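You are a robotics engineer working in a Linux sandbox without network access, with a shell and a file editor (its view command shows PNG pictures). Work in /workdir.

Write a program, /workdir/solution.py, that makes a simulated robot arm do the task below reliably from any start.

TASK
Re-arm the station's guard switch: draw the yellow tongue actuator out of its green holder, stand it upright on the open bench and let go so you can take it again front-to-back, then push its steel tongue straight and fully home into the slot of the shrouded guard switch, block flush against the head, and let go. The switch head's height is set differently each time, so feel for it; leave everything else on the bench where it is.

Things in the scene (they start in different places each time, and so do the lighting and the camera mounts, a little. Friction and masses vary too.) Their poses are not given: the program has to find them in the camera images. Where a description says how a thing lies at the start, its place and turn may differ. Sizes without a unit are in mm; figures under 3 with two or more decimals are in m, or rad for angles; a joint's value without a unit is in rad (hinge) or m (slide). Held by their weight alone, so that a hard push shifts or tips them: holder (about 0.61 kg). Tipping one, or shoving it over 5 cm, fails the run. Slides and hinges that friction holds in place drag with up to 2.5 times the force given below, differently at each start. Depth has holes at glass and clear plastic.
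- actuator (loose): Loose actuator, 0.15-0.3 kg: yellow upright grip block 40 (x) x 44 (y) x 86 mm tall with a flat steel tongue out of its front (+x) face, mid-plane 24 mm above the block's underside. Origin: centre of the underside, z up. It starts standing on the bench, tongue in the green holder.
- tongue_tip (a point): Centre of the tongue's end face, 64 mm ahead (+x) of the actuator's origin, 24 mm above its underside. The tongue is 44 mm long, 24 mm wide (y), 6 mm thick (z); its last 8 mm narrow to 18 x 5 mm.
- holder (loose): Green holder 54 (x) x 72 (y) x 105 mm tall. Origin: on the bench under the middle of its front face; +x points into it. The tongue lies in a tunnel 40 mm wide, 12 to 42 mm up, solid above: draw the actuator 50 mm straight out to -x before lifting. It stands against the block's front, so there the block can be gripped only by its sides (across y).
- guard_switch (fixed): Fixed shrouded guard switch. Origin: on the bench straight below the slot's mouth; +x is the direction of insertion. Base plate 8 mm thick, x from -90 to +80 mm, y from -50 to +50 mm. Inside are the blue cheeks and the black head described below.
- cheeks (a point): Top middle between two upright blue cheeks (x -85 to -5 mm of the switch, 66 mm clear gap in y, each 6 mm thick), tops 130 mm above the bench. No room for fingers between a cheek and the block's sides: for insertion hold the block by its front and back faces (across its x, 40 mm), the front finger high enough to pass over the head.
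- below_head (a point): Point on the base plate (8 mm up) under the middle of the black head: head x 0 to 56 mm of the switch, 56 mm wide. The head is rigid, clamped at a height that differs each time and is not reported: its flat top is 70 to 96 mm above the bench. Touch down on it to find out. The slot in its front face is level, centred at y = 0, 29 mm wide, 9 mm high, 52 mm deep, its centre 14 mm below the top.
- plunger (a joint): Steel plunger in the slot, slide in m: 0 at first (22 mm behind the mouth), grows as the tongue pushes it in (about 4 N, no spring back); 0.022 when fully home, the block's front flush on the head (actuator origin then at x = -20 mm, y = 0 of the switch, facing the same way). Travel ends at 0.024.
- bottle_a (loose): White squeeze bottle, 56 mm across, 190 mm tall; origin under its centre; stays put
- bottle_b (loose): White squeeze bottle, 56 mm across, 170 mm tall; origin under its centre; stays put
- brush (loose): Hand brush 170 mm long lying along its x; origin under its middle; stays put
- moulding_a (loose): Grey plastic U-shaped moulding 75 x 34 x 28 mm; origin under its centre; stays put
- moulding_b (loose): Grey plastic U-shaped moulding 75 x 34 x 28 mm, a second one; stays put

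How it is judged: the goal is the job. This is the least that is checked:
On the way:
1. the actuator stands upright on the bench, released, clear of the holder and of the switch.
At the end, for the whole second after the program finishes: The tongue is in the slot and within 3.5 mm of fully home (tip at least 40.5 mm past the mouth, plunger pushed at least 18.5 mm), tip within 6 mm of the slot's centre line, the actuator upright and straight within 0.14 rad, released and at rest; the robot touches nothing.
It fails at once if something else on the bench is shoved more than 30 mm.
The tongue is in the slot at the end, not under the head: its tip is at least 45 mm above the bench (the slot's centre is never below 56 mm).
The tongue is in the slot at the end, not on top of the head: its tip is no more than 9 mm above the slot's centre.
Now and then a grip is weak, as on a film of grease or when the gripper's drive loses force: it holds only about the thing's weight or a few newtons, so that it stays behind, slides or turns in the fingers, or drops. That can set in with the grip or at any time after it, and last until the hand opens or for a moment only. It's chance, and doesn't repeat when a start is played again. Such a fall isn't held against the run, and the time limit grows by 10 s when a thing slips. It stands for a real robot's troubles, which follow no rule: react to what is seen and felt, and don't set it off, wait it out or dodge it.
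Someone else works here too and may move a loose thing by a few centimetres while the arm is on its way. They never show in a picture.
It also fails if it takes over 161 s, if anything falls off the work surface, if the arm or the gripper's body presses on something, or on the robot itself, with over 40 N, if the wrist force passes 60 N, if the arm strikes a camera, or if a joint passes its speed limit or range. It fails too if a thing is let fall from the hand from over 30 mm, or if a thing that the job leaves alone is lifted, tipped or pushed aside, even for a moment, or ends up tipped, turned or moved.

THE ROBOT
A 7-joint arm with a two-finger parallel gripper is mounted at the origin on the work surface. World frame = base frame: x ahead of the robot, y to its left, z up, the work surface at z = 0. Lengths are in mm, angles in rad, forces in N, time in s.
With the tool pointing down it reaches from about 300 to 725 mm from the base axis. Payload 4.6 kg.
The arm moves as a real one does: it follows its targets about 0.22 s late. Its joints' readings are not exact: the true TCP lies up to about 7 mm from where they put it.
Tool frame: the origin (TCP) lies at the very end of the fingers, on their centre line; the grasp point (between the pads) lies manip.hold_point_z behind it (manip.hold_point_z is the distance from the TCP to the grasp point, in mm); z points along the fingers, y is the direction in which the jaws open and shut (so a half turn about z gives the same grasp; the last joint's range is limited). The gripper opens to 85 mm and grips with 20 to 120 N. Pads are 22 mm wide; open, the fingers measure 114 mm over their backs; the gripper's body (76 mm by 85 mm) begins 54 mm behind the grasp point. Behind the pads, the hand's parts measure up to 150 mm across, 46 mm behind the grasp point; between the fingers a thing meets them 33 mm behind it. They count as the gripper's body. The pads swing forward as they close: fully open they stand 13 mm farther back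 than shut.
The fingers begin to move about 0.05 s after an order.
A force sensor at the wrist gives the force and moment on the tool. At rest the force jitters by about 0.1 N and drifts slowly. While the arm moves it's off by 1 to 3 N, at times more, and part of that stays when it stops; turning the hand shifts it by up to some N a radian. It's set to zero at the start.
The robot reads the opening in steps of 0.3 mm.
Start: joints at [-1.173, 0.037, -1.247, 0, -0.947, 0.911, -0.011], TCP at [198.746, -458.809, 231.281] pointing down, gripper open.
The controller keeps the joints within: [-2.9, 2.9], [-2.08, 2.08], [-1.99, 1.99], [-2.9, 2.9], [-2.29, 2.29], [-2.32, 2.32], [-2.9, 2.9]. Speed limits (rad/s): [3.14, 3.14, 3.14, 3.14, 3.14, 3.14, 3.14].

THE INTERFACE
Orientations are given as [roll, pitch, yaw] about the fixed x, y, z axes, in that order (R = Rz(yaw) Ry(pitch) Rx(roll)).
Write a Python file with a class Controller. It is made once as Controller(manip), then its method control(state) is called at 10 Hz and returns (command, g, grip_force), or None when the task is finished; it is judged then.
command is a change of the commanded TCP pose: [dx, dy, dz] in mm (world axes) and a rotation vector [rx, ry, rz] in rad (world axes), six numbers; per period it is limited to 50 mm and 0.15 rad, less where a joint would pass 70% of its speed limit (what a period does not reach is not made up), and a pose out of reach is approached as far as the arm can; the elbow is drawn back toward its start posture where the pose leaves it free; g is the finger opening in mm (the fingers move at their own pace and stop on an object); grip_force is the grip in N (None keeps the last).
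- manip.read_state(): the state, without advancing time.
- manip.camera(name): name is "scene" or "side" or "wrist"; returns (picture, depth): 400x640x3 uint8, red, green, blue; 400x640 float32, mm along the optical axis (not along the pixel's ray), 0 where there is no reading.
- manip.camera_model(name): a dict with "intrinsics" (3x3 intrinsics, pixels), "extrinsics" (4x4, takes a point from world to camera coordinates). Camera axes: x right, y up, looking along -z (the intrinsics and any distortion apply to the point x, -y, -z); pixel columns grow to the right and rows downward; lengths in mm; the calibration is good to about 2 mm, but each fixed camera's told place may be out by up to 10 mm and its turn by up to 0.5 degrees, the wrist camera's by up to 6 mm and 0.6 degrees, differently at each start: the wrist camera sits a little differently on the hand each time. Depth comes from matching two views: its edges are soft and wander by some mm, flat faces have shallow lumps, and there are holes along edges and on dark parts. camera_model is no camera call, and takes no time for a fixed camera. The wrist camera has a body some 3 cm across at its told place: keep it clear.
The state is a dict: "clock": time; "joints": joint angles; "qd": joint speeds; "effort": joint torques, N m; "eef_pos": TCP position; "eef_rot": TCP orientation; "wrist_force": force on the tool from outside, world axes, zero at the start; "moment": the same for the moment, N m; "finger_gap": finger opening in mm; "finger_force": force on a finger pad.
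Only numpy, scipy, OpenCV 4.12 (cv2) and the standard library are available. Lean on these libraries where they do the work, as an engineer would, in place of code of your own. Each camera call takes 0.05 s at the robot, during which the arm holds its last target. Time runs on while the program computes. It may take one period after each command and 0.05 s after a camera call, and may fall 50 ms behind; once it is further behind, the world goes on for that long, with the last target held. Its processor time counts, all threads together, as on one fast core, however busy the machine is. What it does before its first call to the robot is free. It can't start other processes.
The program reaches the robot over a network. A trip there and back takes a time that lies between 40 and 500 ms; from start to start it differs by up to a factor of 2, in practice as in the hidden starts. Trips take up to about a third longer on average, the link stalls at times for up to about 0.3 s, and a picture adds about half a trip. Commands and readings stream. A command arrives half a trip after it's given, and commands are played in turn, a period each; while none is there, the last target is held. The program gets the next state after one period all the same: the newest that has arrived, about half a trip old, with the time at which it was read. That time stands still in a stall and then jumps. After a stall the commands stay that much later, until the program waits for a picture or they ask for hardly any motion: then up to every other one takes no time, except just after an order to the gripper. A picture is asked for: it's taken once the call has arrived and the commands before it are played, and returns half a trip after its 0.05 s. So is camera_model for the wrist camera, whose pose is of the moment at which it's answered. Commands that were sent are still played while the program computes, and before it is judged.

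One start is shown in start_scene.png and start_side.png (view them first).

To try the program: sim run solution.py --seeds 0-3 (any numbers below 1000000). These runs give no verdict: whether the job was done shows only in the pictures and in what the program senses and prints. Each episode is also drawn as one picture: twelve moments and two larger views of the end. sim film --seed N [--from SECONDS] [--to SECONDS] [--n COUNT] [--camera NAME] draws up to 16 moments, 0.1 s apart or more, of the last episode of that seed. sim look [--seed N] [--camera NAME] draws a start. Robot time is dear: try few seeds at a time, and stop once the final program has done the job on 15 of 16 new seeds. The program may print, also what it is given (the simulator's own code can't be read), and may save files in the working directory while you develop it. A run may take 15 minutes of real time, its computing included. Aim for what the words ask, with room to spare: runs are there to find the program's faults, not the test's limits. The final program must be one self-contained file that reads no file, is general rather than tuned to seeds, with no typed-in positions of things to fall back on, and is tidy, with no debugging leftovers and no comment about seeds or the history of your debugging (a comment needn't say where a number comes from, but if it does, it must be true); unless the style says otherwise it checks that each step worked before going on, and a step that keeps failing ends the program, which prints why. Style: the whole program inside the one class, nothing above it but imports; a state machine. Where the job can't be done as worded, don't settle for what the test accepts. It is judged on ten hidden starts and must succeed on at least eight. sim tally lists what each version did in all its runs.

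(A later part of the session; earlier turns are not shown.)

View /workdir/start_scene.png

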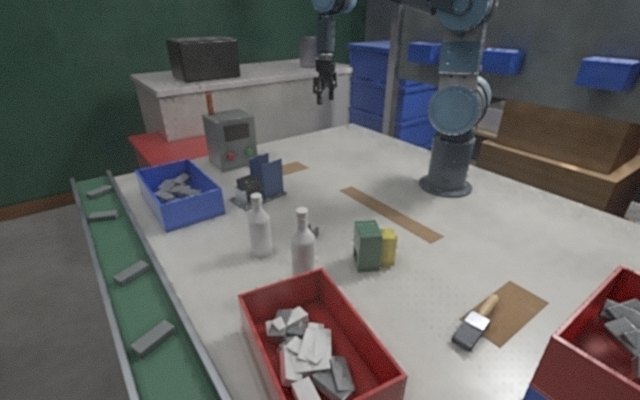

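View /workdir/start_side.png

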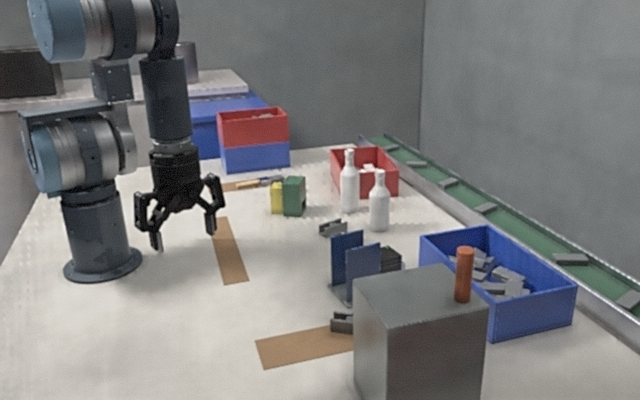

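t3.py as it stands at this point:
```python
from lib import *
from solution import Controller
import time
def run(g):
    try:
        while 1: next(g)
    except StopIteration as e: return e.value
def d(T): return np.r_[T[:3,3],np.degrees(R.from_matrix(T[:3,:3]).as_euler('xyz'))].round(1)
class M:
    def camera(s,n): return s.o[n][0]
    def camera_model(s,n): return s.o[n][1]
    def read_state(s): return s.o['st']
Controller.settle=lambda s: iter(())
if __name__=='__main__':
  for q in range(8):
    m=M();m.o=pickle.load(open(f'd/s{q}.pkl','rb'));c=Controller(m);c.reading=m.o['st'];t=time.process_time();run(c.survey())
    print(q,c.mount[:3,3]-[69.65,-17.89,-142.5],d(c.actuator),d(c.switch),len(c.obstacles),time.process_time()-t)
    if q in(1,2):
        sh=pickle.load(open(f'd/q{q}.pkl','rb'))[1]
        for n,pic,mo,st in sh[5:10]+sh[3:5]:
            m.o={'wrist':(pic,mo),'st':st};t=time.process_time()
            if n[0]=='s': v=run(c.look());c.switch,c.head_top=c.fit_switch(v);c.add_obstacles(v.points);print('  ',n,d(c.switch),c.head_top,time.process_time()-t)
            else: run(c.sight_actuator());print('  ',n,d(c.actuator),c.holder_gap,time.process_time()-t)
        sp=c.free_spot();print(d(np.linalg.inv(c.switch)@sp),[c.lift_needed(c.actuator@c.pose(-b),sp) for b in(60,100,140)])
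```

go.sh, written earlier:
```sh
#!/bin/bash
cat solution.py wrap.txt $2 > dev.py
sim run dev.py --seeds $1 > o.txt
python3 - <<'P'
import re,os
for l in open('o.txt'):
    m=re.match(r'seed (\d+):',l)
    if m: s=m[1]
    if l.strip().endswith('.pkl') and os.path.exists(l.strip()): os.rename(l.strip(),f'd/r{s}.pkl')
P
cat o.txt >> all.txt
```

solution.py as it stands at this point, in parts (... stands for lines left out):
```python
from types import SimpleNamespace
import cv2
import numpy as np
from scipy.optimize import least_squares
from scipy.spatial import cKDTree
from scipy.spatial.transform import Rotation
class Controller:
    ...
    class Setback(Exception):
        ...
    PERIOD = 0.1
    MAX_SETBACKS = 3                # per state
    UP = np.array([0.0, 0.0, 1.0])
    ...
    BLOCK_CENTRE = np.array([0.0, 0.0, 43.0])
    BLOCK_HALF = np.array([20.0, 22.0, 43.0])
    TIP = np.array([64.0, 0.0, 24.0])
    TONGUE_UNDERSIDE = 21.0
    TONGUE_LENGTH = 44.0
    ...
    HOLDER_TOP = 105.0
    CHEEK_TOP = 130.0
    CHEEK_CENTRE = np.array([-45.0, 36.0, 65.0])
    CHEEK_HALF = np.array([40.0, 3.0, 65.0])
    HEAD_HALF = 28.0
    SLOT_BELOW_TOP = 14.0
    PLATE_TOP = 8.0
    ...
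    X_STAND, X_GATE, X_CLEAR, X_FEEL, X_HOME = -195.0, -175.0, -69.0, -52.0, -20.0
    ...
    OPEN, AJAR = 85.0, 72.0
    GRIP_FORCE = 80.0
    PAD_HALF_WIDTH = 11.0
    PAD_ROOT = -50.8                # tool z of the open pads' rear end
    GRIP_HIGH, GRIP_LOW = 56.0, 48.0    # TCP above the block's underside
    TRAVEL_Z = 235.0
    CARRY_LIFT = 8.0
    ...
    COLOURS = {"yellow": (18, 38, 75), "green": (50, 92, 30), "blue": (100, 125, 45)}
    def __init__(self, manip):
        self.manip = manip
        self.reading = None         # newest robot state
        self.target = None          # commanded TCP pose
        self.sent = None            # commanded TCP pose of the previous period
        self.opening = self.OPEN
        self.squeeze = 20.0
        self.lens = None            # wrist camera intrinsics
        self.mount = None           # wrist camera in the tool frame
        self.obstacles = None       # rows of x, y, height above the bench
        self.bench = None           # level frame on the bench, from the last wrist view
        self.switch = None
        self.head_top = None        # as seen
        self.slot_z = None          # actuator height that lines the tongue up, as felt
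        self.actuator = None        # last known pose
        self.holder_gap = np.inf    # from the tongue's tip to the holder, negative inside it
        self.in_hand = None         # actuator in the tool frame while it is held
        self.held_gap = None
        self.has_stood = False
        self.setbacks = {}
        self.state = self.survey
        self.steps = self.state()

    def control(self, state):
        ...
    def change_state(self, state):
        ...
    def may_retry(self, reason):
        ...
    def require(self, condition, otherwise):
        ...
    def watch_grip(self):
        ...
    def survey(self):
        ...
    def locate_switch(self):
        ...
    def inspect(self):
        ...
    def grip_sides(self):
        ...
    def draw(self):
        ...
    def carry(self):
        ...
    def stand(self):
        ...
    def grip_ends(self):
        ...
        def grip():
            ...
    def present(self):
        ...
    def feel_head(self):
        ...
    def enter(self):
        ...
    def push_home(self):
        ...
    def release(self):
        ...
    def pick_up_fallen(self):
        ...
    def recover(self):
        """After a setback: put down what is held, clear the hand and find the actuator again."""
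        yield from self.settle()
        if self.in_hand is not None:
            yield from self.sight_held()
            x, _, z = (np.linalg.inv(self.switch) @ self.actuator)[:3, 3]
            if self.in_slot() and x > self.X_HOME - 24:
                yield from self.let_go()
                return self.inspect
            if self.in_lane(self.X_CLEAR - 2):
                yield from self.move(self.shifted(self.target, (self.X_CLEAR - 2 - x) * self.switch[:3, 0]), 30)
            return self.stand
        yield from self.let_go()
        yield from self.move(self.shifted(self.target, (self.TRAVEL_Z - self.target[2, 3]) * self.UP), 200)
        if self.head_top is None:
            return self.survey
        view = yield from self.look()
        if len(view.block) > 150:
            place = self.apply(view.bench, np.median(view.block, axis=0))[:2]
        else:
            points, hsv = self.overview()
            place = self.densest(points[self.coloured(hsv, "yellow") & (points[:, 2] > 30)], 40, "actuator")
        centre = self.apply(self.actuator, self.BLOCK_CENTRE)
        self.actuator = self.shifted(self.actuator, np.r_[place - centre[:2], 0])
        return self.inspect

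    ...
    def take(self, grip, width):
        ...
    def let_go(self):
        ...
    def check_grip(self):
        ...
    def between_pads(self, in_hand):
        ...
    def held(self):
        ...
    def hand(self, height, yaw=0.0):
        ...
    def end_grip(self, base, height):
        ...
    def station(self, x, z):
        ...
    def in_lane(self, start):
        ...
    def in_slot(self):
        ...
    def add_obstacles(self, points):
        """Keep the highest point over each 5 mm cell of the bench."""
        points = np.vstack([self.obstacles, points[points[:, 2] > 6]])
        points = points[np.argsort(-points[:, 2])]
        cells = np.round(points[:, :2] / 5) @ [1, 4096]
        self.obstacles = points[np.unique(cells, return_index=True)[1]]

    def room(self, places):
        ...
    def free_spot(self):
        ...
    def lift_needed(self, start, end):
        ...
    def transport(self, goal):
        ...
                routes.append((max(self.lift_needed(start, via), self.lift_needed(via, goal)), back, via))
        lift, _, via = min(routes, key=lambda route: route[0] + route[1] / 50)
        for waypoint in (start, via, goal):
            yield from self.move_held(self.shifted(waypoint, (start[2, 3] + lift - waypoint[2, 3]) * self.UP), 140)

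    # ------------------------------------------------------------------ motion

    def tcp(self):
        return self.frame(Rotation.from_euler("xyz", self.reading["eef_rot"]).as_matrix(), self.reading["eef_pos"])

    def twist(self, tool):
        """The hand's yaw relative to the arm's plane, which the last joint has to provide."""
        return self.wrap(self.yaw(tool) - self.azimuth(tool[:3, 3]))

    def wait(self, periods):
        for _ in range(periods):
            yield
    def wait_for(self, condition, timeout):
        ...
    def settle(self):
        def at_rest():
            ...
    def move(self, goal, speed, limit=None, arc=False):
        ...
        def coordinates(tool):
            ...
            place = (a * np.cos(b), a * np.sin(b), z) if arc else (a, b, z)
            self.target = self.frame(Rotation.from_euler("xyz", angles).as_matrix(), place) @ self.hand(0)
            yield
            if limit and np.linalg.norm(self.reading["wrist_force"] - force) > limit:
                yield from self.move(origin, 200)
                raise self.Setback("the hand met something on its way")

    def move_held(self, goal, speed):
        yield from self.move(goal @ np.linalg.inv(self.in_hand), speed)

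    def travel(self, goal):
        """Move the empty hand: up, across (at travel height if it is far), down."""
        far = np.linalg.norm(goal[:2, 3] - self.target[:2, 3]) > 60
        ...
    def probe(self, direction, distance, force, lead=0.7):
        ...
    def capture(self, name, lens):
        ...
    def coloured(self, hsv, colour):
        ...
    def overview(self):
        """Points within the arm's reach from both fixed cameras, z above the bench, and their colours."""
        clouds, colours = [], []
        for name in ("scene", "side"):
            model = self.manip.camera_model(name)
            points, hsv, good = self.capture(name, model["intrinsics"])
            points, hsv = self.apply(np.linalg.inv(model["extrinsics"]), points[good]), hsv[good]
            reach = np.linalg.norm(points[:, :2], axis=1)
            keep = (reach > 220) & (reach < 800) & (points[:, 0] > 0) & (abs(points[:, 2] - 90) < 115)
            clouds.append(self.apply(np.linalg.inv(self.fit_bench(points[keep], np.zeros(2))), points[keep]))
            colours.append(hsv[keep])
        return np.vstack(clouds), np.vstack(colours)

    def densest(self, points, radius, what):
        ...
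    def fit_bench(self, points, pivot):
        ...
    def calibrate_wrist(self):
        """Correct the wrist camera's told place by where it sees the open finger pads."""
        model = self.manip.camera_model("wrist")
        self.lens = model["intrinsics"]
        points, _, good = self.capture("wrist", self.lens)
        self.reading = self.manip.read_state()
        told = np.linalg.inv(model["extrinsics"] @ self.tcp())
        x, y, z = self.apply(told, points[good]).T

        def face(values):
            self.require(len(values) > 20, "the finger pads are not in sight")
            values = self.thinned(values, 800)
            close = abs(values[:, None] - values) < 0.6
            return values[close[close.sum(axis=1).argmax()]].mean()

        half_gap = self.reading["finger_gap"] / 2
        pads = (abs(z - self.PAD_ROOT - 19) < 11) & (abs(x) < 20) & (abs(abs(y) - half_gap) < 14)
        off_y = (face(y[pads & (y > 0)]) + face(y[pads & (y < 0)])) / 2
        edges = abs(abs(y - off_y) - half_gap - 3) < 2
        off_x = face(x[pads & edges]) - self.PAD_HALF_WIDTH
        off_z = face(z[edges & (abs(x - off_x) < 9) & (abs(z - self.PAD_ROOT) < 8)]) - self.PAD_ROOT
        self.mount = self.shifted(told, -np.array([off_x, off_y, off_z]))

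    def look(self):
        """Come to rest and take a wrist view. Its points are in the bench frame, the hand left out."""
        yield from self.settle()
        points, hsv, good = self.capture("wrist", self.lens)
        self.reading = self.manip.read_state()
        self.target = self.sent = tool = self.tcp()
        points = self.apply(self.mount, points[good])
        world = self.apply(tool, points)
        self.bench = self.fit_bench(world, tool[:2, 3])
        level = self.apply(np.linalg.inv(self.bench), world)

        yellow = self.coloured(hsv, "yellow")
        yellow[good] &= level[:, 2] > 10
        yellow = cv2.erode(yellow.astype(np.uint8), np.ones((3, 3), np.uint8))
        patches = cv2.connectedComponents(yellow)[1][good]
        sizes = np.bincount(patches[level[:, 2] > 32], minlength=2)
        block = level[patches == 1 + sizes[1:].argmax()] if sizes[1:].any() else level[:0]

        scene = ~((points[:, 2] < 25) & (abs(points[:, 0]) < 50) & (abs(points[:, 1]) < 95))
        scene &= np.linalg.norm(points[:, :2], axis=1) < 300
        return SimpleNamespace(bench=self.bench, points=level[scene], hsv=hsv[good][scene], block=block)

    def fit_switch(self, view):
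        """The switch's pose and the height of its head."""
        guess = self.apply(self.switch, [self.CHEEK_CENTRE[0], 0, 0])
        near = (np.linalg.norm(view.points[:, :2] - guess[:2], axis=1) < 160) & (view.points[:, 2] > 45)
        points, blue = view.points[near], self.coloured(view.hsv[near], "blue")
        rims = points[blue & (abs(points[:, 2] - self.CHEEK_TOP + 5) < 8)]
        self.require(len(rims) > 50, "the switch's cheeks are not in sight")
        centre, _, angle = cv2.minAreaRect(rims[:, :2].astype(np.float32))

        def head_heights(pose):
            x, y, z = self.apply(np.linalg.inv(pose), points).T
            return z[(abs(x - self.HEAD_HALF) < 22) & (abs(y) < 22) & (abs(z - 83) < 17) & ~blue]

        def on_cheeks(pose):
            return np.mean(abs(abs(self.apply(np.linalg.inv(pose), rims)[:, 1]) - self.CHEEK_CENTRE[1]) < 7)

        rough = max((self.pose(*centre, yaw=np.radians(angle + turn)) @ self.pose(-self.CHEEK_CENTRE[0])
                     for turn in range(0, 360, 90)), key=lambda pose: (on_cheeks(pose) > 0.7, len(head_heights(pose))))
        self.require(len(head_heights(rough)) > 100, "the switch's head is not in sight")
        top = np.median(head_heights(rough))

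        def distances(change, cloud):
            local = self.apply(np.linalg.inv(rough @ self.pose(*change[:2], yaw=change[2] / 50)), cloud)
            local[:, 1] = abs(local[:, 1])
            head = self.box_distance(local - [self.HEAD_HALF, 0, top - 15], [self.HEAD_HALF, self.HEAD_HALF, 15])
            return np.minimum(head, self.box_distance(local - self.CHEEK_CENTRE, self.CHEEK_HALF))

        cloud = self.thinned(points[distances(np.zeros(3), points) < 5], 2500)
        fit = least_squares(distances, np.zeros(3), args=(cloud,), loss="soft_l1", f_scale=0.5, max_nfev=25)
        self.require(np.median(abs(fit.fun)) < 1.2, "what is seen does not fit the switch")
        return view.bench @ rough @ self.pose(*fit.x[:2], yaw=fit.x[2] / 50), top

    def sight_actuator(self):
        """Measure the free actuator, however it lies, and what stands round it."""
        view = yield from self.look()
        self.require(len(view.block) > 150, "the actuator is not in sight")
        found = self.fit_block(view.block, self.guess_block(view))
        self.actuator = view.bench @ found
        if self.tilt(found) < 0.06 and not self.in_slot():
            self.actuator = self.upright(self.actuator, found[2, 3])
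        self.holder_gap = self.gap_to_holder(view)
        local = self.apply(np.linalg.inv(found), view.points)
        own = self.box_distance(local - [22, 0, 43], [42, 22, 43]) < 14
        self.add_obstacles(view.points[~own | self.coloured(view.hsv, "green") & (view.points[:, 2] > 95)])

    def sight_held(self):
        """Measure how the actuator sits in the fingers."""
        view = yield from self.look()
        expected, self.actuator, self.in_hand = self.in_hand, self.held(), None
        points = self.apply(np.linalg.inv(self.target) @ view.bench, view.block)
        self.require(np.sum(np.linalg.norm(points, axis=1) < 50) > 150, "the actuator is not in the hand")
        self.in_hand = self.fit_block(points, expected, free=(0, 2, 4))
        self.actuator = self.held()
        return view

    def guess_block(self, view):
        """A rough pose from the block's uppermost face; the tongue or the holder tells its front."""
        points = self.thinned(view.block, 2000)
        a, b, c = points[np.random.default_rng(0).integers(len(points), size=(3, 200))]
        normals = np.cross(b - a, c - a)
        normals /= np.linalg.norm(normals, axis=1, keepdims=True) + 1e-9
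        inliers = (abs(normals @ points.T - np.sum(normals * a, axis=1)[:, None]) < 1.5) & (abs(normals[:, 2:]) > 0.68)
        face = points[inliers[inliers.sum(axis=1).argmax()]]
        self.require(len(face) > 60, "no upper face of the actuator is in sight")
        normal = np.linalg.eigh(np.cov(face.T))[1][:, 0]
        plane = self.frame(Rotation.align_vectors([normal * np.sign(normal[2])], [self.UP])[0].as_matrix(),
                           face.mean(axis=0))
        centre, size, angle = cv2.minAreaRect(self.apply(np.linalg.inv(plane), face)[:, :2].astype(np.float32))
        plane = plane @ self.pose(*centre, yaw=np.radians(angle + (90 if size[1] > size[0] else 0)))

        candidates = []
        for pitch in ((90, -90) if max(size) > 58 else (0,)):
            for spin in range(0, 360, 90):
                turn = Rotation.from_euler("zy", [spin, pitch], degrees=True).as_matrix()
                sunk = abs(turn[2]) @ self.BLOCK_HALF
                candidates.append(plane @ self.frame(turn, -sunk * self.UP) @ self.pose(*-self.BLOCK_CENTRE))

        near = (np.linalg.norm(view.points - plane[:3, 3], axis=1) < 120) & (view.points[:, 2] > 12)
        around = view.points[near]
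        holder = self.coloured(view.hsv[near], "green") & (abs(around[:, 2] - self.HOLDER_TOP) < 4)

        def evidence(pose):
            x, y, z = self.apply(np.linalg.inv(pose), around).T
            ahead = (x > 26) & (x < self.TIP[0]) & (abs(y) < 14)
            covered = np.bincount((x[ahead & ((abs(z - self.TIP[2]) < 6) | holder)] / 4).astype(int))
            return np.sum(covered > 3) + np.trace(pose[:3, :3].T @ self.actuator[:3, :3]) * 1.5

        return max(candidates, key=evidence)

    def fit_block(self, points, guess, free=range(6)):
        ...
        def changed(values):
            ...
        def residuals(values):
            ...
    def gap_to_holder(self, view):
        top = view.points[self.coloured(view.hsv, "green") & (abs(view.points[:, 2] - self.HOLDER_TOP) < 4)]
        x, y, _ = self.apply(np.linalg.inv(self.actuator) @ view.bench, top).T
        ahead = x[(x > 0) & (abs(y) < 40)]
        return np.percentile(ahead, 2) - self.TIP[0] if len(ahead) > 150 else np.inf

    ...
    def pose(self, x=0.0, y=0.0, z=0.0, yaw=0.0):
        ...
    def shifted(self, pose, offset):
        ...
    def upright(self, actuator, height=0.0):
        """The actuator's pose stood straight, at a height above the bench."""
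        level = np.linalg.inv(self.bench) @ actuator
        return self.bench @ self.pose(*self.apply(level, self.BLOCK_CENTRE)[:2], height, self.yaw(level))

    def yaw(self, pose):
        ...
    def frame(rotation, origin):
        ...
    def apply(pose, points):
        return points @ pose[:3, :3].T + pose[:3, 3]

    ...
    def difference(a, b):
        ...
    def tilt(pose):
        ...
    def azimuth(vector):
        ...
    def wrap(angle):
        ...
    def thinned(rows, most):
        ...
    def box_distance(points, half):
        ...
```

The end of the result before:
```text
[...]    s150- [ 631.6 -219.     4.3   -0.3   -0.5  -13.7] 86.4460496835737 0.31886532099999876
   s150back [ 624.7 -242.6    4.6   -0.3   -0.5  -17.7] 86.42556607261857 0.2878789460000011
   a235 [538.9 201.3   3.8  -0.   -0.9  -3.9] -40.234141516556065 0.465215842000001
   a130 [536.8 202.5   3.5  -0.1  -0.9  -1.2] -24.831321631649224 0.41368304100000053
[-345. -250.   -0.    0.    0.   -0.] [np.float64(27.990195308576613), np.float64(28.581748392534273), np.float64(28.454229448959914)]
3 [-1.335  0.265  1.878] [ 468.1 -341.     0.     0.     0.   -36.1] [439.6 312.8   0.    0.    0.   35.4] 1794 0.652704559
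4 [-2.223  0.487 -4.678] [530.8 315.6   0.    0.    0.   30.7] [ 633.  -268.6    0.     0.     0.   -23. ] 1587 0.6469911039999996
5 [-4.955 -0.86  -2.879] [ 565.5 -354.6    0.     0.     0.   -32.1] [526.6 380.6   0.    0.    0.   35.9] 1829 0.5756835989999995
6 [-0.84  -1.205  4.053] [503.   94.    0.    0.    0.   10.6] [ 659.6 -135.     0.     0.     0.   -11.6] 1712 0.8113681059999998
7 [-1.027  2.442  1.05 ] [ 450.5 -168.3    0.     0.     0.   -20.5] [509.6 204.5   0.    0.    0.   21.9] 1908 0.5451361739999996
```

```bash
cd /workdir; cat > ed.py <<'E'
def sub(a,b,f='solution.py'):
    s=open(f).read(); assert s.count(a)==1,(s.count(a),a); open(f,'w').write(s.replace(a,b))
def method(name,new,f='solution.py'):
    import re
    s=open(f).read(); i=s.index(f'    def {name}('); m=re.search(r'\n\n    (def |# ---|@)',s[i:]); open(f,'w').write(s[:i]+new.strip('\n')+s[i+m.start():])
E
python3 - <<'E'
from ed import *
method('capture','''
    def capture(self, name, lens, camera):
        """Images of points (placed by the camera's pose), of colours, and of where the depth is sound."""
        picture, depth = self.manip.camera(name)
        kernel = np.ones((3, 3), np.uint8)
        spread = cv2.dilate(depth, kernel) - cv2.erode(np.where(depth > 0, depth, np.float32(1e6)), kernel)
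        filled = cv2.blur(np.float32(depth > 0), (3, 3))
        good = (depth > 0) & (filled > 0.7) & (spread < 0.04 * np.minimum(depth, 600))
        rows, columns = np.indices(depth.shape, np.float32)
        to_point = camera[:3, :3] @ np.diag([1, -1, -1]) @ np.linalg.inv(lens)
        points = cv2.transform(cv2.merge([columns * depth, rows * depth, depth]), np.c_[to_point, camera[:3, 3]])
        return points, cv2.cvtColor(cv2.blur(picture, (3, 3)), cv2.COLOR_RGB2HSV), good
''')
sub('''self.capture(name, model["intrinsics"])
            points, hsv = self.apply(np.linalg.inv(model["extrinsics"]), points[good]), hsv[good]
            reach = np.linalg.norm(points[:, :2], axis=1)
            keep = (reach > 220) & (reach < 800) & (points[:, 0] > 0) & (abs(points[:, 2] - 90) < 115)
''','''self.capture(name, model["intrinsics"], np.linalg.inv(model["extrinsics"]))
            x, y, z = cv2.split(points)
            reach = cv2.magnitude(x, y)
            keep = good & (reach > 220) & (reach < 800) & (x > 0) & (z > -25) & (z < 205)
''')
sub('''self.capture("wrist", self.lens)
        self.reading = self.manip.read_state()
        told''','''self.capture("wrist", self.lens, told)
        told''')
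sub('''        told = np.linalg.inv(model["extrinsics"] @ self.tcp())
        x, y, z = self.apply(told, points[good]).T
''','''        x, y, z = points[good & (points[..., 2] < 0)].T
''')
sub('''        self.lens = model["intrinsics"]
''','''        self.lens, told = model["intrinsics"], np.linalg.inv(model["extrinsics"] @ self.tcp())
''')
method('look','''
    def look(self):
        """Come to rest and take a wrist view: what rises above the bench, in the bench's frame."""
        yield from self.settle()
        in_tool, hsv, good = self.capture("wrist", self.lens, self.mount)
        self.reading = self.manip.read_state()
        self.target = self.sent = tool = self.tcp()
        self.bench = self.fit_bench(self.apply(tool, in_tool[::6, ::6][good[::6, ::6]]), tool[:2, 3])
        points = self.apply(np.linalg.inv(self.bench) @ tool, in_tool)
        height = points[..., 2]

        yellow = self.coloured(hsv, "yellow") & (height > 10)
        patches = cv2.connectedComponents(cv2.erode(np.uint8(yellow), np.ones((3, 3), np.uint8)))[1]
        sizes = np.bincount(patches[good & (height > 32)], minlength=2)[1:]
        block = good & (patches == 1 + sizes.argmax()) & sizes.any()

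        x, y, z = cv2.split(in_tool)
        hand = cv2.dilate(np.uint8(good & (z < -5) & (abs(x) < 45) & (abs(y) < 85)), np.ones((17, 17), np.uint8))
        scene = good & (hand == 0) & (height > 6) & (cv2.magnitude(x, y) < 300)
        return SimpleNamespace(bench=self.bench, points=points[scene], hsv=hsv[scene], block=points[block])
''')
sub('''        return points @ pose[:3, :3].T + pose[:3, 3]
''','''        points = np.asarray(points, float)
        return cv2.transform(points.reshape(1, -1, 3), pose[:3]).reshape(points.shape) if points.size else points
''')
sub("np.vstack([self.obstacles, points[points[:, 2] > 6]])","np.vstack([self.obstacles, points])")
sub("cells = np.round(points[:, :2] / 5) @ [1, 4096]","cells = np.round(points[:, 0] / 5) + 4096 * np.round(points[:, 1] / 5)")
sub("        self.manip = manip\n","        cv2.setNumThreads(1)\n        self.manip = manip\n")
sub('''        inliers = (abs(normals @ points.T - np.sum(normals * a, axis=1)[:, None]) < 1.5) & (abs(normals[:, 2:]) > 0.68)
''','''        offsets = np.einsum("nk,npk->np", normals, points - a[:, None])
        inliers = (abs(offsets) < 1.5) & (abs(normals[:, 2:]) > 0.68)
''')
sub('''    def move_held(''','''    def move_fingers(self, opening, speed):
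        periods = int(abs(opening - self.opening) / speed / self.PERIOD) + 1
        for self.opening in np.linspace(self.opening, opening, periods + 1)[1:]:
            yield

    def move_held(''')
E
cat >> t3.py <<'E'
    o=c.obstacles;col=cv2.applyColorMap(np.uint8(np.clip(o[:,2]*1.3+20,0,255))[:,None],cv2.COLORMAP_JET)[:,0,::-1]
    ims=globals().get('ims',[])+[cv2.resize(top(o,col,100,850,-700,700,5),None,fx=1.7,fy=1.7,interpolation=0)]
  cv2.imwrite('m1.png',np.vstack([np.hstack(ims[:4]),np.hstack(ims[4:])]))
E
python3 t3.py
```

View /workdir/m1.png

```text
0 [ 2.001 -1.342  1.15 ] [605.5 305.4   0.    0.    0.   26.8] [ 467.8 -265.4    0.     0.     0.   -29.6] 1538 0.10327735299999996
1 [1.308 4.626 0.93 ] [ 576.4 -225.     0.     0.     0.   -21.3] [457.  335.9   0.    0.    0.   36.3] 1501 0.09930465100000019
   s235 [466.3 341.8   4.2   0.5  -0.5  -3.5] 81.65075211749851 0.06931704899999991
   s200+ [462.4 340.9   4.    0.2  -0.6  -3.2] 81.6810347853592 0.04007679100000017
   s150+ [462.1 341.1   3.7   0.2  -0.5  -3.1] 81.68932078463365 0.046694414999999934
   s150- [464.5 342.    4.3   0.5  -0.8  -3.1] 81.69880688677932 0.05005893800000005
   s150back [462.3 343.5   5.5   0.6  -0.8  -3.1] 81.73705802595921 0.03831387000000008
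   a235 [ 577.8 -210.7    4.    -0.6   -0.1   38.2] -38.958387315388485 0.051757076999999985
   a130 [ 576.5 -210.3    3.5   -0.5   -0.1   37.7] -38.70345284357194 0.06863112199999999
[-195.    0.    0.    0.    0.    0.] [np.float64(121.21267686578243), np.float64(31.160569950249908), 8.0]
2 [ 3.449 -0.122 -0.682] [530.7 193.4   0.    0.    0.   20. ] [ 621.1 -258.9    0.     0.     0.   -22.6] 1401 0.09564138199999994
   s235 [ 629.9 -245.2    4.9   -0.4   -0.8  -17.5] 86.3971457992541 0.05130954700000001
   s200+ [ 626.7 -243.     4.8   -0.1   -1.   -17.8] 86.47218201486419 0.06434528499999992
   s150+ [ 626.  -242.4    4.5   -0.1   -0.9  -17.6] 86.32219471507014 0.07079062599999997
   s150- [ 625.5 -242.7    4.5   -0.3   -0.5  -17.7] 86.40830346971799 0.07218592599999996
   s150back [ 624.6 -242.5    4.7   -0.3   -0.5  -17.7] 86.46172322442858 0.05503239500000001
   a235 [538.8 199.7   3.9  -0.1  -0.9  -1.1] -39.741210933603845 0.06390724900000011
   a130 [536.8 202.4   3.6  -0.1  -0.8  -1.2] -39.09196171915139 0.060709766
[-195.   -0.   -0.    0.    0.    0.] [8.0, 8.0, 8.0]
3 [-1.335  0.264  1.874] [ 467.7 -341.1    0.     0.     0.   -36.1] [439.5 310.6   0.    0.    0.   35.2] 1487 0.05818054499999992
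4 [-2.229  0.501 -4.66 ] [531.8 315.9   0.    0.    0.   30.7] [ 633.2 -269.2    0.     0.     0.   -23. ] 1314 0.0764108410000004
5 [-4.956 -0.87  -2.871] [ 567.2 -356.2    0.     0.     0.   -32.1] [526.9 378.9   0.    0.    0.   35.7] 1537 0.06807034499999975
6 [-0.843 -1.21   4.053] [502.9  92.9   0.    0.    0.   10.5] [ 658.3 -136.4    0.     0.     0.   -11.7] 1451 0.08129836000000035
7 [-1.032  2.427  1.043] [ 451.1 -170.1    0.     0.     0.   -20.7] [512.6 202.2   0.    0.    0.   21.5] 1695 0.08292278899999994
```

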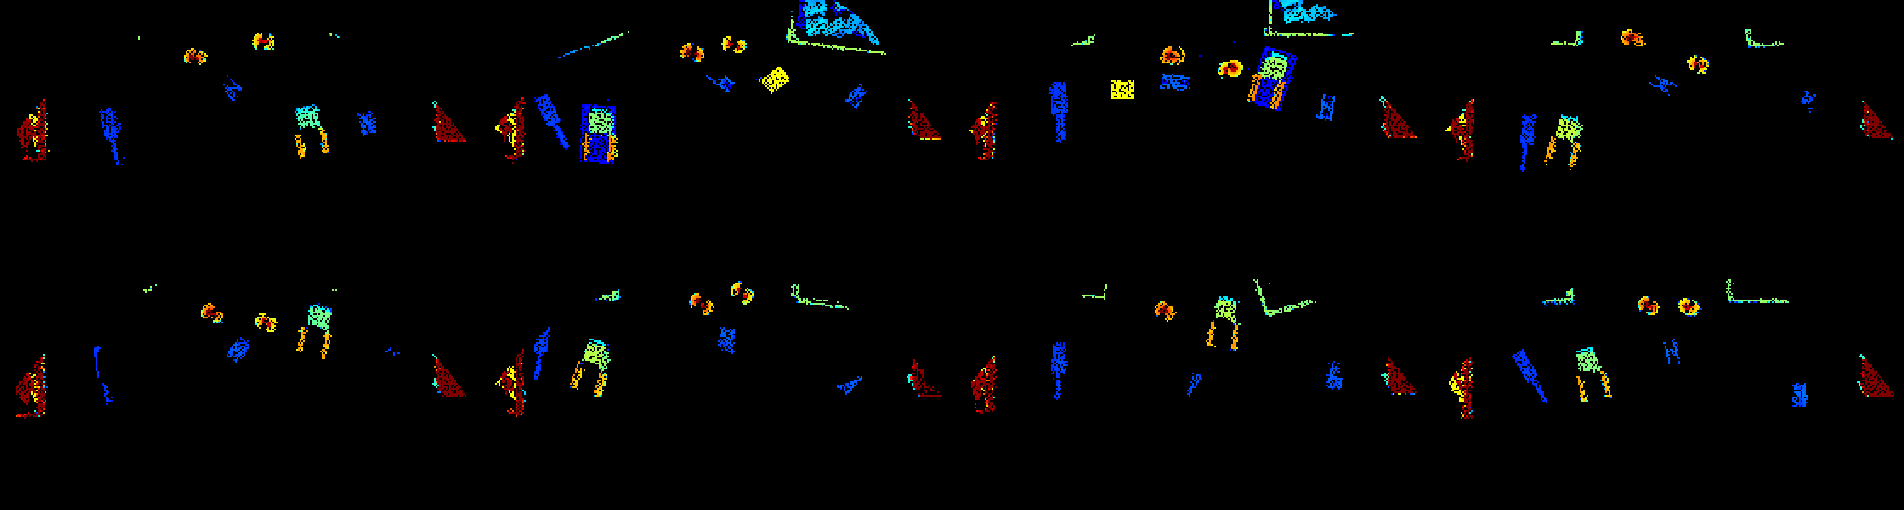

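```bash
cd /workdir; python3 - <<'E'
from ed import *
sub("        self.bench = None           # level frame on the bench, from the last wrist view\n","        self.levelling = np.eye(4)  # turn and shift that correct the TCP's reading, from the last wrist view\n")
method('tcp','''
    def tcp(self):
        turn = Rotation.from_euler("xyz", self.reading["eef_rot"]).as_matrix()
        return self.frame(self.levelling[:3, :3] @ turn, self.levelling[:3, 3] + self.reading["eef_pos"])
''')
sub('''        self.target = self.sent = tool = self.tcp()
        self.bench = self.fit_bench(self.apply(tool, in_tool[::6, ::6][good[::6, ::6]]), tool[:2, 3])
        points = self.apply(np.linalg.inv(self.bench) @ tool, in_tool)
''','''        sample = self.apply(self.tcp(), in_tool[::6, ::6][good[::6, ::6]])
        self.levelling = self.level_bench(sample - [*self.tcp()[:2, 3], 0]) @ self.levelling
        self.target = self.sent = self.tcp()
        points = self.apply(self.target, in_tool)
''')
sub("take a wrist view: what rises above the bench, in the bench's frame.","take a wrist view; level the TCP's reading by the bench and return what is on it.")
sub('SimpleNamespace(bench=self.bench, ','SimpleNamespace(')
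method('fit_bench','''
    def level_bench(self, points):
        """The small tilt and rise that bring the bench, as the points show it, to z = 0."""
        points = self.thinned(points[abs(points[:, 2]) < 25], 4000)
        self.require(len(points) > 200, "the bench is not in sight")
        terms = np.c_[points[:, :2], np.ones(len(points))]
        plane = np.array([0, 0, np.median(points[:, 2])])
        for tolerance in (10, 5, 3, 1.5):
            near = abs(terms @ plane - points[:, 2]) < tolerance
            plane = np.linalg.lstsq(terms[near], points[near, 2], rcond=None)[0]
        return self.frame(Rotation.from_rotvec([-plane[1], plane[0], 0]).as_matrix(), -plane[2] * self.UP)
''')
sub("np.linalg.inv(self.fit_bench(points[keep], np.zeros(2)))","self.level_bench(points[keep])")
sub("self.apply(view.bench, np.median(view.block, axis=0))[:2]","np.median(view.block[:, :2], axis=0)")
sub("return view.bench @ rough","return rough")
sub("self.actuator = view.bench @ found","self.actuator = found")
sub("np.linalg.inv(self.target) @ view.bench","np.linalg.inv(self.target)")
sub("np.linalg.inv(self.actuator) @ view.bench","np.linalg.inv(self.actuator)")
sub('''        level = np.linalg.inv(self.bench) @ actuator
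        return self.bench @ self.pose(*self.apply(level, self.BLOCK_CENTRE)[:2], height, self.yaw(level))
''','''        return self.pose(*self.apply(actuator, self.BLOCK_CENTRE)[:2], height, self.yaw(actuator))
''')
sub('''        model = self.manip.camera_model("wrist")
''','''        model, self.levelling = self.manip.camera_model("wrist"), np.eye(4)
''')
E
python3 t3.py | sed -n 2,19p; time ./go.sh 1-2; cat o.txt
```

```text
1 [1.308 4.626 0.93 ] [ 576.4 -225.     0.     0.     0.   -21.3] [457.  335.9   0.    0.    0.   36.3] 1500 0.10067576899999997
   s235 [464.1 339.9   0.    0.    0.   -3.4] 81.66942382109431 0.07295097800000017
   s200+ [460.4 340.2   0.    0.    0.   -3.2] 81.70829478880599 0.052597479000000114
   s150+ [460.7 340.5   0.    0.    0.   -3.1] 81.69253382203394 0.05416731900000005
   s150- [462.4 340.7   0.    0.    0.   -3.1] 81.7167718410355 0.0751801969999999
   s150back [460.2 342.1   0.    0.    0.   -3.1] 81.72922688617729 0.06947757599999993
   a235 [ 576.  -209.1    0.1    0.     0.    38.2] -38.95976061361277 0.0637337819999999
   a130 [ 575.6 -209.5    0.     0.     0.    37.7] -38.695449280424334 0.07110111599999991
[-195.    0.    0.    0.    0.    0.] [np.float64(120.80532390572655), np.float64(30.801949739453477), np.float64(24.77477601007422)]
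2 [ 3.449 -0.122 -0.682] [530.8 193.5   0.    0.    0.   20. ] [ 621.1 -258.9    0.     0.     0.   -22.6] 1403 0.0882610800000001
   s235 [ 627.2 -242.5    0.     0.     0.   -17.5] 86.42787683904069 0.05280649100000012
   s200+ [ 623.7 -241.6    0.     0.     0.   -17.8] 86.46487420603715 0.05728230599999984
   s150+ [ 623.8 -241.4    0.     0.     0.   -17.7] 86.32778450922777 0.06228214000000021
   s150- [ 624.5 -241.6    0.     0.     0.   -17.7] 86.36789269836373 0.06727737000000023
   s150back [ 623.6 -241.4    0.     0.     0.   -17.7] 86.450039709087 0.06474960100000038
   a235 [535.3 200.1   0.    0.    0.   -1.1] -39.744275998809314 0.07301372800000028
   a130 [534.9 202.6   0.    0.    0.   -1.2] -39.10259048610688 0.05589569800000005
[-195.    0.    0.    0.    0.   -0.] [8.0, 8.0, 8.0]
seed 1: ran (120.74 s, 0.11 s of it while the program computed)
  peaks (forces smoothed over 0.04 s; joint_speed as a share of its limit): {'wrist_N': 24.37, 'joint_speed': 0.39}
  printed:
    # 0.0 end survey F0 [  70.86  -13.25 -142.06]
    # 11.5 end locate_switch F7 [460.9 340.7   0.    0.    0.   -3.1]
    # 16.5 end inspect F7 (array([ 577.3, -209.2,    0. ,    0. ,    0. ,   37.7]), np.float64(-40.1))
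    # 23.5 end grip_sides F18 ('inhand', array([ -0.2,  -0. ,  56.6, 180. ,  -0. ,   0. ]), 42.7, 80)
    # 26.5 end draw F20 ('inhand', array([  1.3,  -0. ,  56.7, 180. ,   0. ,   0. ]), 42.7, 81)
    # 33.1 end carry F6 ('inhand', array([  1.3,  -0. ,  56.7, 180. ,   0. ,   0. ]), 42.7, 81)
    # 41.2 end stand F14 
    # 42.5 end inspect F4 (array([265.6, 350.2,  -0.1,   0. ,   0. ,  -1.7]), inf)
    # 49.5 end grip_ends F24 ('inhand', array([  -0.1,   -0. ,   48.4, -180. ,    0. ,   90. ]), 39.2, 77)
    55.6 s, present: the actuator moved in the fingers by 3.5 mm and 0.00 rad; trying again
    # 55.6 end present F24 ('inhand', array([  0.7,  -0. ,  52. , 179.8,   0. ,  90. ]), 39.0, 85)
    # 56.6 end recover F6 ('inhand', array([  0.5,  -0. ,  52. , 179.6,   0. ,  90. ]), 39.0, 85)
    # 64.6 end stand F14 
    # 66.0 end inspect F7 (array([389.9, 344.3,   7.9,   0. ,   0. ,  -2.5]), inf)
    # 70.5 end grip_ends F20 ('inhand', array([ -0.1,  -0. ,  56.4, 180. ,   0. ,  90. ]), 39.0, 78)
    # 74.6 end present F20 ('inhand', array([  0.5,  -0. ,  56.3, 179.9,   0. ,  90. ]), 38.7, 81)
    78.4 s, head's top felt at 81.9 mm, seen at 81.7 mm
    # 81.5 end feel_head F13 ('inhand', array([   0.7,   -0. ,   56.3, -180. ,    0. ,   90. ]), 38.7, 81)
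    # 85.3 end enter F6 ('inhand', array([   0.7,   -0. ,   56.3, -180. ,    0. ,   90. ]), 38.7, 81)
    110.9 s, push_home: the block was not felt to meet the head; trying again
    # 110.9 end push_home F17 ('inhand', array([   0.7,   -0. ,   56.3, -180. ,    0. ,   90. ]), 38.7, 81)
    # 117.0 end recover F17 
    119.2 s, done: tongue 44.1 mm in, -1.1 mm off centre, 0.086 rad off straight
    # 119.2 end inspect F6 (array([443.2, 340.8,  40.4,   0.1,  -4.9,  -3.3]), inf)
    d/r_934614.pkl
seed 2: stopped at 171.01 s: out of time (171.01 s)
  peaks (forces smoothed over 0.04 s; joint_speed as a share of its limit): {'wrist_N': 41.48, 'joint_speed': 0.41}
  printed:
    # 0.0 end survey F0 [  73.09  -18.03 -143.19]
    # 14.5 end locate_switch F3 [ 624.3 -241.5    0.     0.     0.   -17.7]
    # 20.2 end inspect F2 (array([535.3, 202.2,  -0.1,   0. ,   0. ,  -1.1]), np.float64(-39.9))
    # 28.2 end grip_sides F20 ('inhand', array([ -0.6,  -0. ,  56.8, 180. ,  -0.1,   0. ]), 43.0, 80)
    # 31.8 end draw F16 ('inhand', array([  1.4,  -0. ,  56.9, 180. ,   0.1,   0. ]), 42.7, 81)
    # 35.2 end carry F3 ('inhand', array([  1.4,  -0. ,  56.9, 180. ,   0.1,   0. ]), 42.7, 81)
    # 43.1 end stand F17 
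    # 44.8 end inspect F2 (array([ 437.8, -183.4,   -0. ,    0. ,    0. ,  -17. ]), inf)
    # 52.1 end grip_ends F23 ('inhand', array([  -0. ,   -0. ,   48.4, -180. ,    0. ,  -90. ]), 39.2, 78)
    # 59.2 end present F32 ('inhand', array([  -0.1,   -0. ,   48.1, -179.9,    0. ,  -90. ]), 39.2, 80)
    63.1 s, head's top felt at 86.6 mm, seen at 86.4 mm
    # 66.5 end feel_head F11 ('inhand', array([  0.1,  -0. ,  48.2, 179.9,   0. , -90. ]), 39.2, 80)
    # 71.1 end enter F3 ('inhand', array([  0.1,  -0. ,  48.2, 179.9,   0. , -90. ]), 39.2, 80)
    97.0 s, push_home: the block was not felt to meet the head; trying again
    # 97.0 end push_home F12 ('inhand', array([  0.1,  -0. ,  48.2, 179.9,   0. , -90. ]), 39.2, 81)
    # 103.4 end recover F12 
    105.8 s, inspect: not home: tongue 40.9 mm in, 0.7 mm off centre, 0.092 rad off straight; trying again
    # 105.8 end inspect F1 (array([ 604.6, -235.1,   45. ,   -0.1,   -5.2,  -17.2]), inf)
    # 112.2 end grip_ends F26 ('inhand', array([  -0.5,   -0. ,   51.8, -179.9,    0. ,  -90. ]), 39.2, 77)
    130.2 s, push_home: the block was not felt to meet the head; trying again
    # 130.2 end push_home F42 ('inhand', array([  -0.5,   -0. ,   51.8, -179.9,    0. ,  -90. ]), 39.2, 78)
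    # 136.6 end recover F42 
    138.9 s, inspect: not home: tongue 40.4 mm in, 0.3 mm off centre, 0.091 rad off straight; trying again
    # 138.9 end inspect F1 (array([ 604.1, -235. ,   44.9,   -0.2,   -5.2,  -17.5]), inf)
    # 144.0 end grip_ends F25 ('inhand', array([   0.3,   -0. ,   51.2, -180. ,    0. ,  -90. ]), 39.5, 36)
    d/r_319560.pkl
    158.7 s, push_home: the block was not felt to meet the head; trying again
    # 158.7 end push_home F11 ('inhand', array([   0.3,   -0. ,   51.2, -180. ,    0. ,  -90. ]), 39.5, 35)
    # 165.1 end recover F11 
    167.1 s, inspect: not home: tongue 40.3 mm in, 0.6 mm off centre, 0.087 rad off straight; trying again
    # 167.1 end inspect F1 (array([ 604. , -234.7,   44.9,    0. ,   -5. ,  -17.3]), inf)
seed 1 drawn, picture: /workdir/pics/film_12_1.png
seed 2 drawn, picture: /workdir/pics/film_12_2.png
2 run

real	2m4.490s
user	0m0.061s
sys	0m0.021s
```

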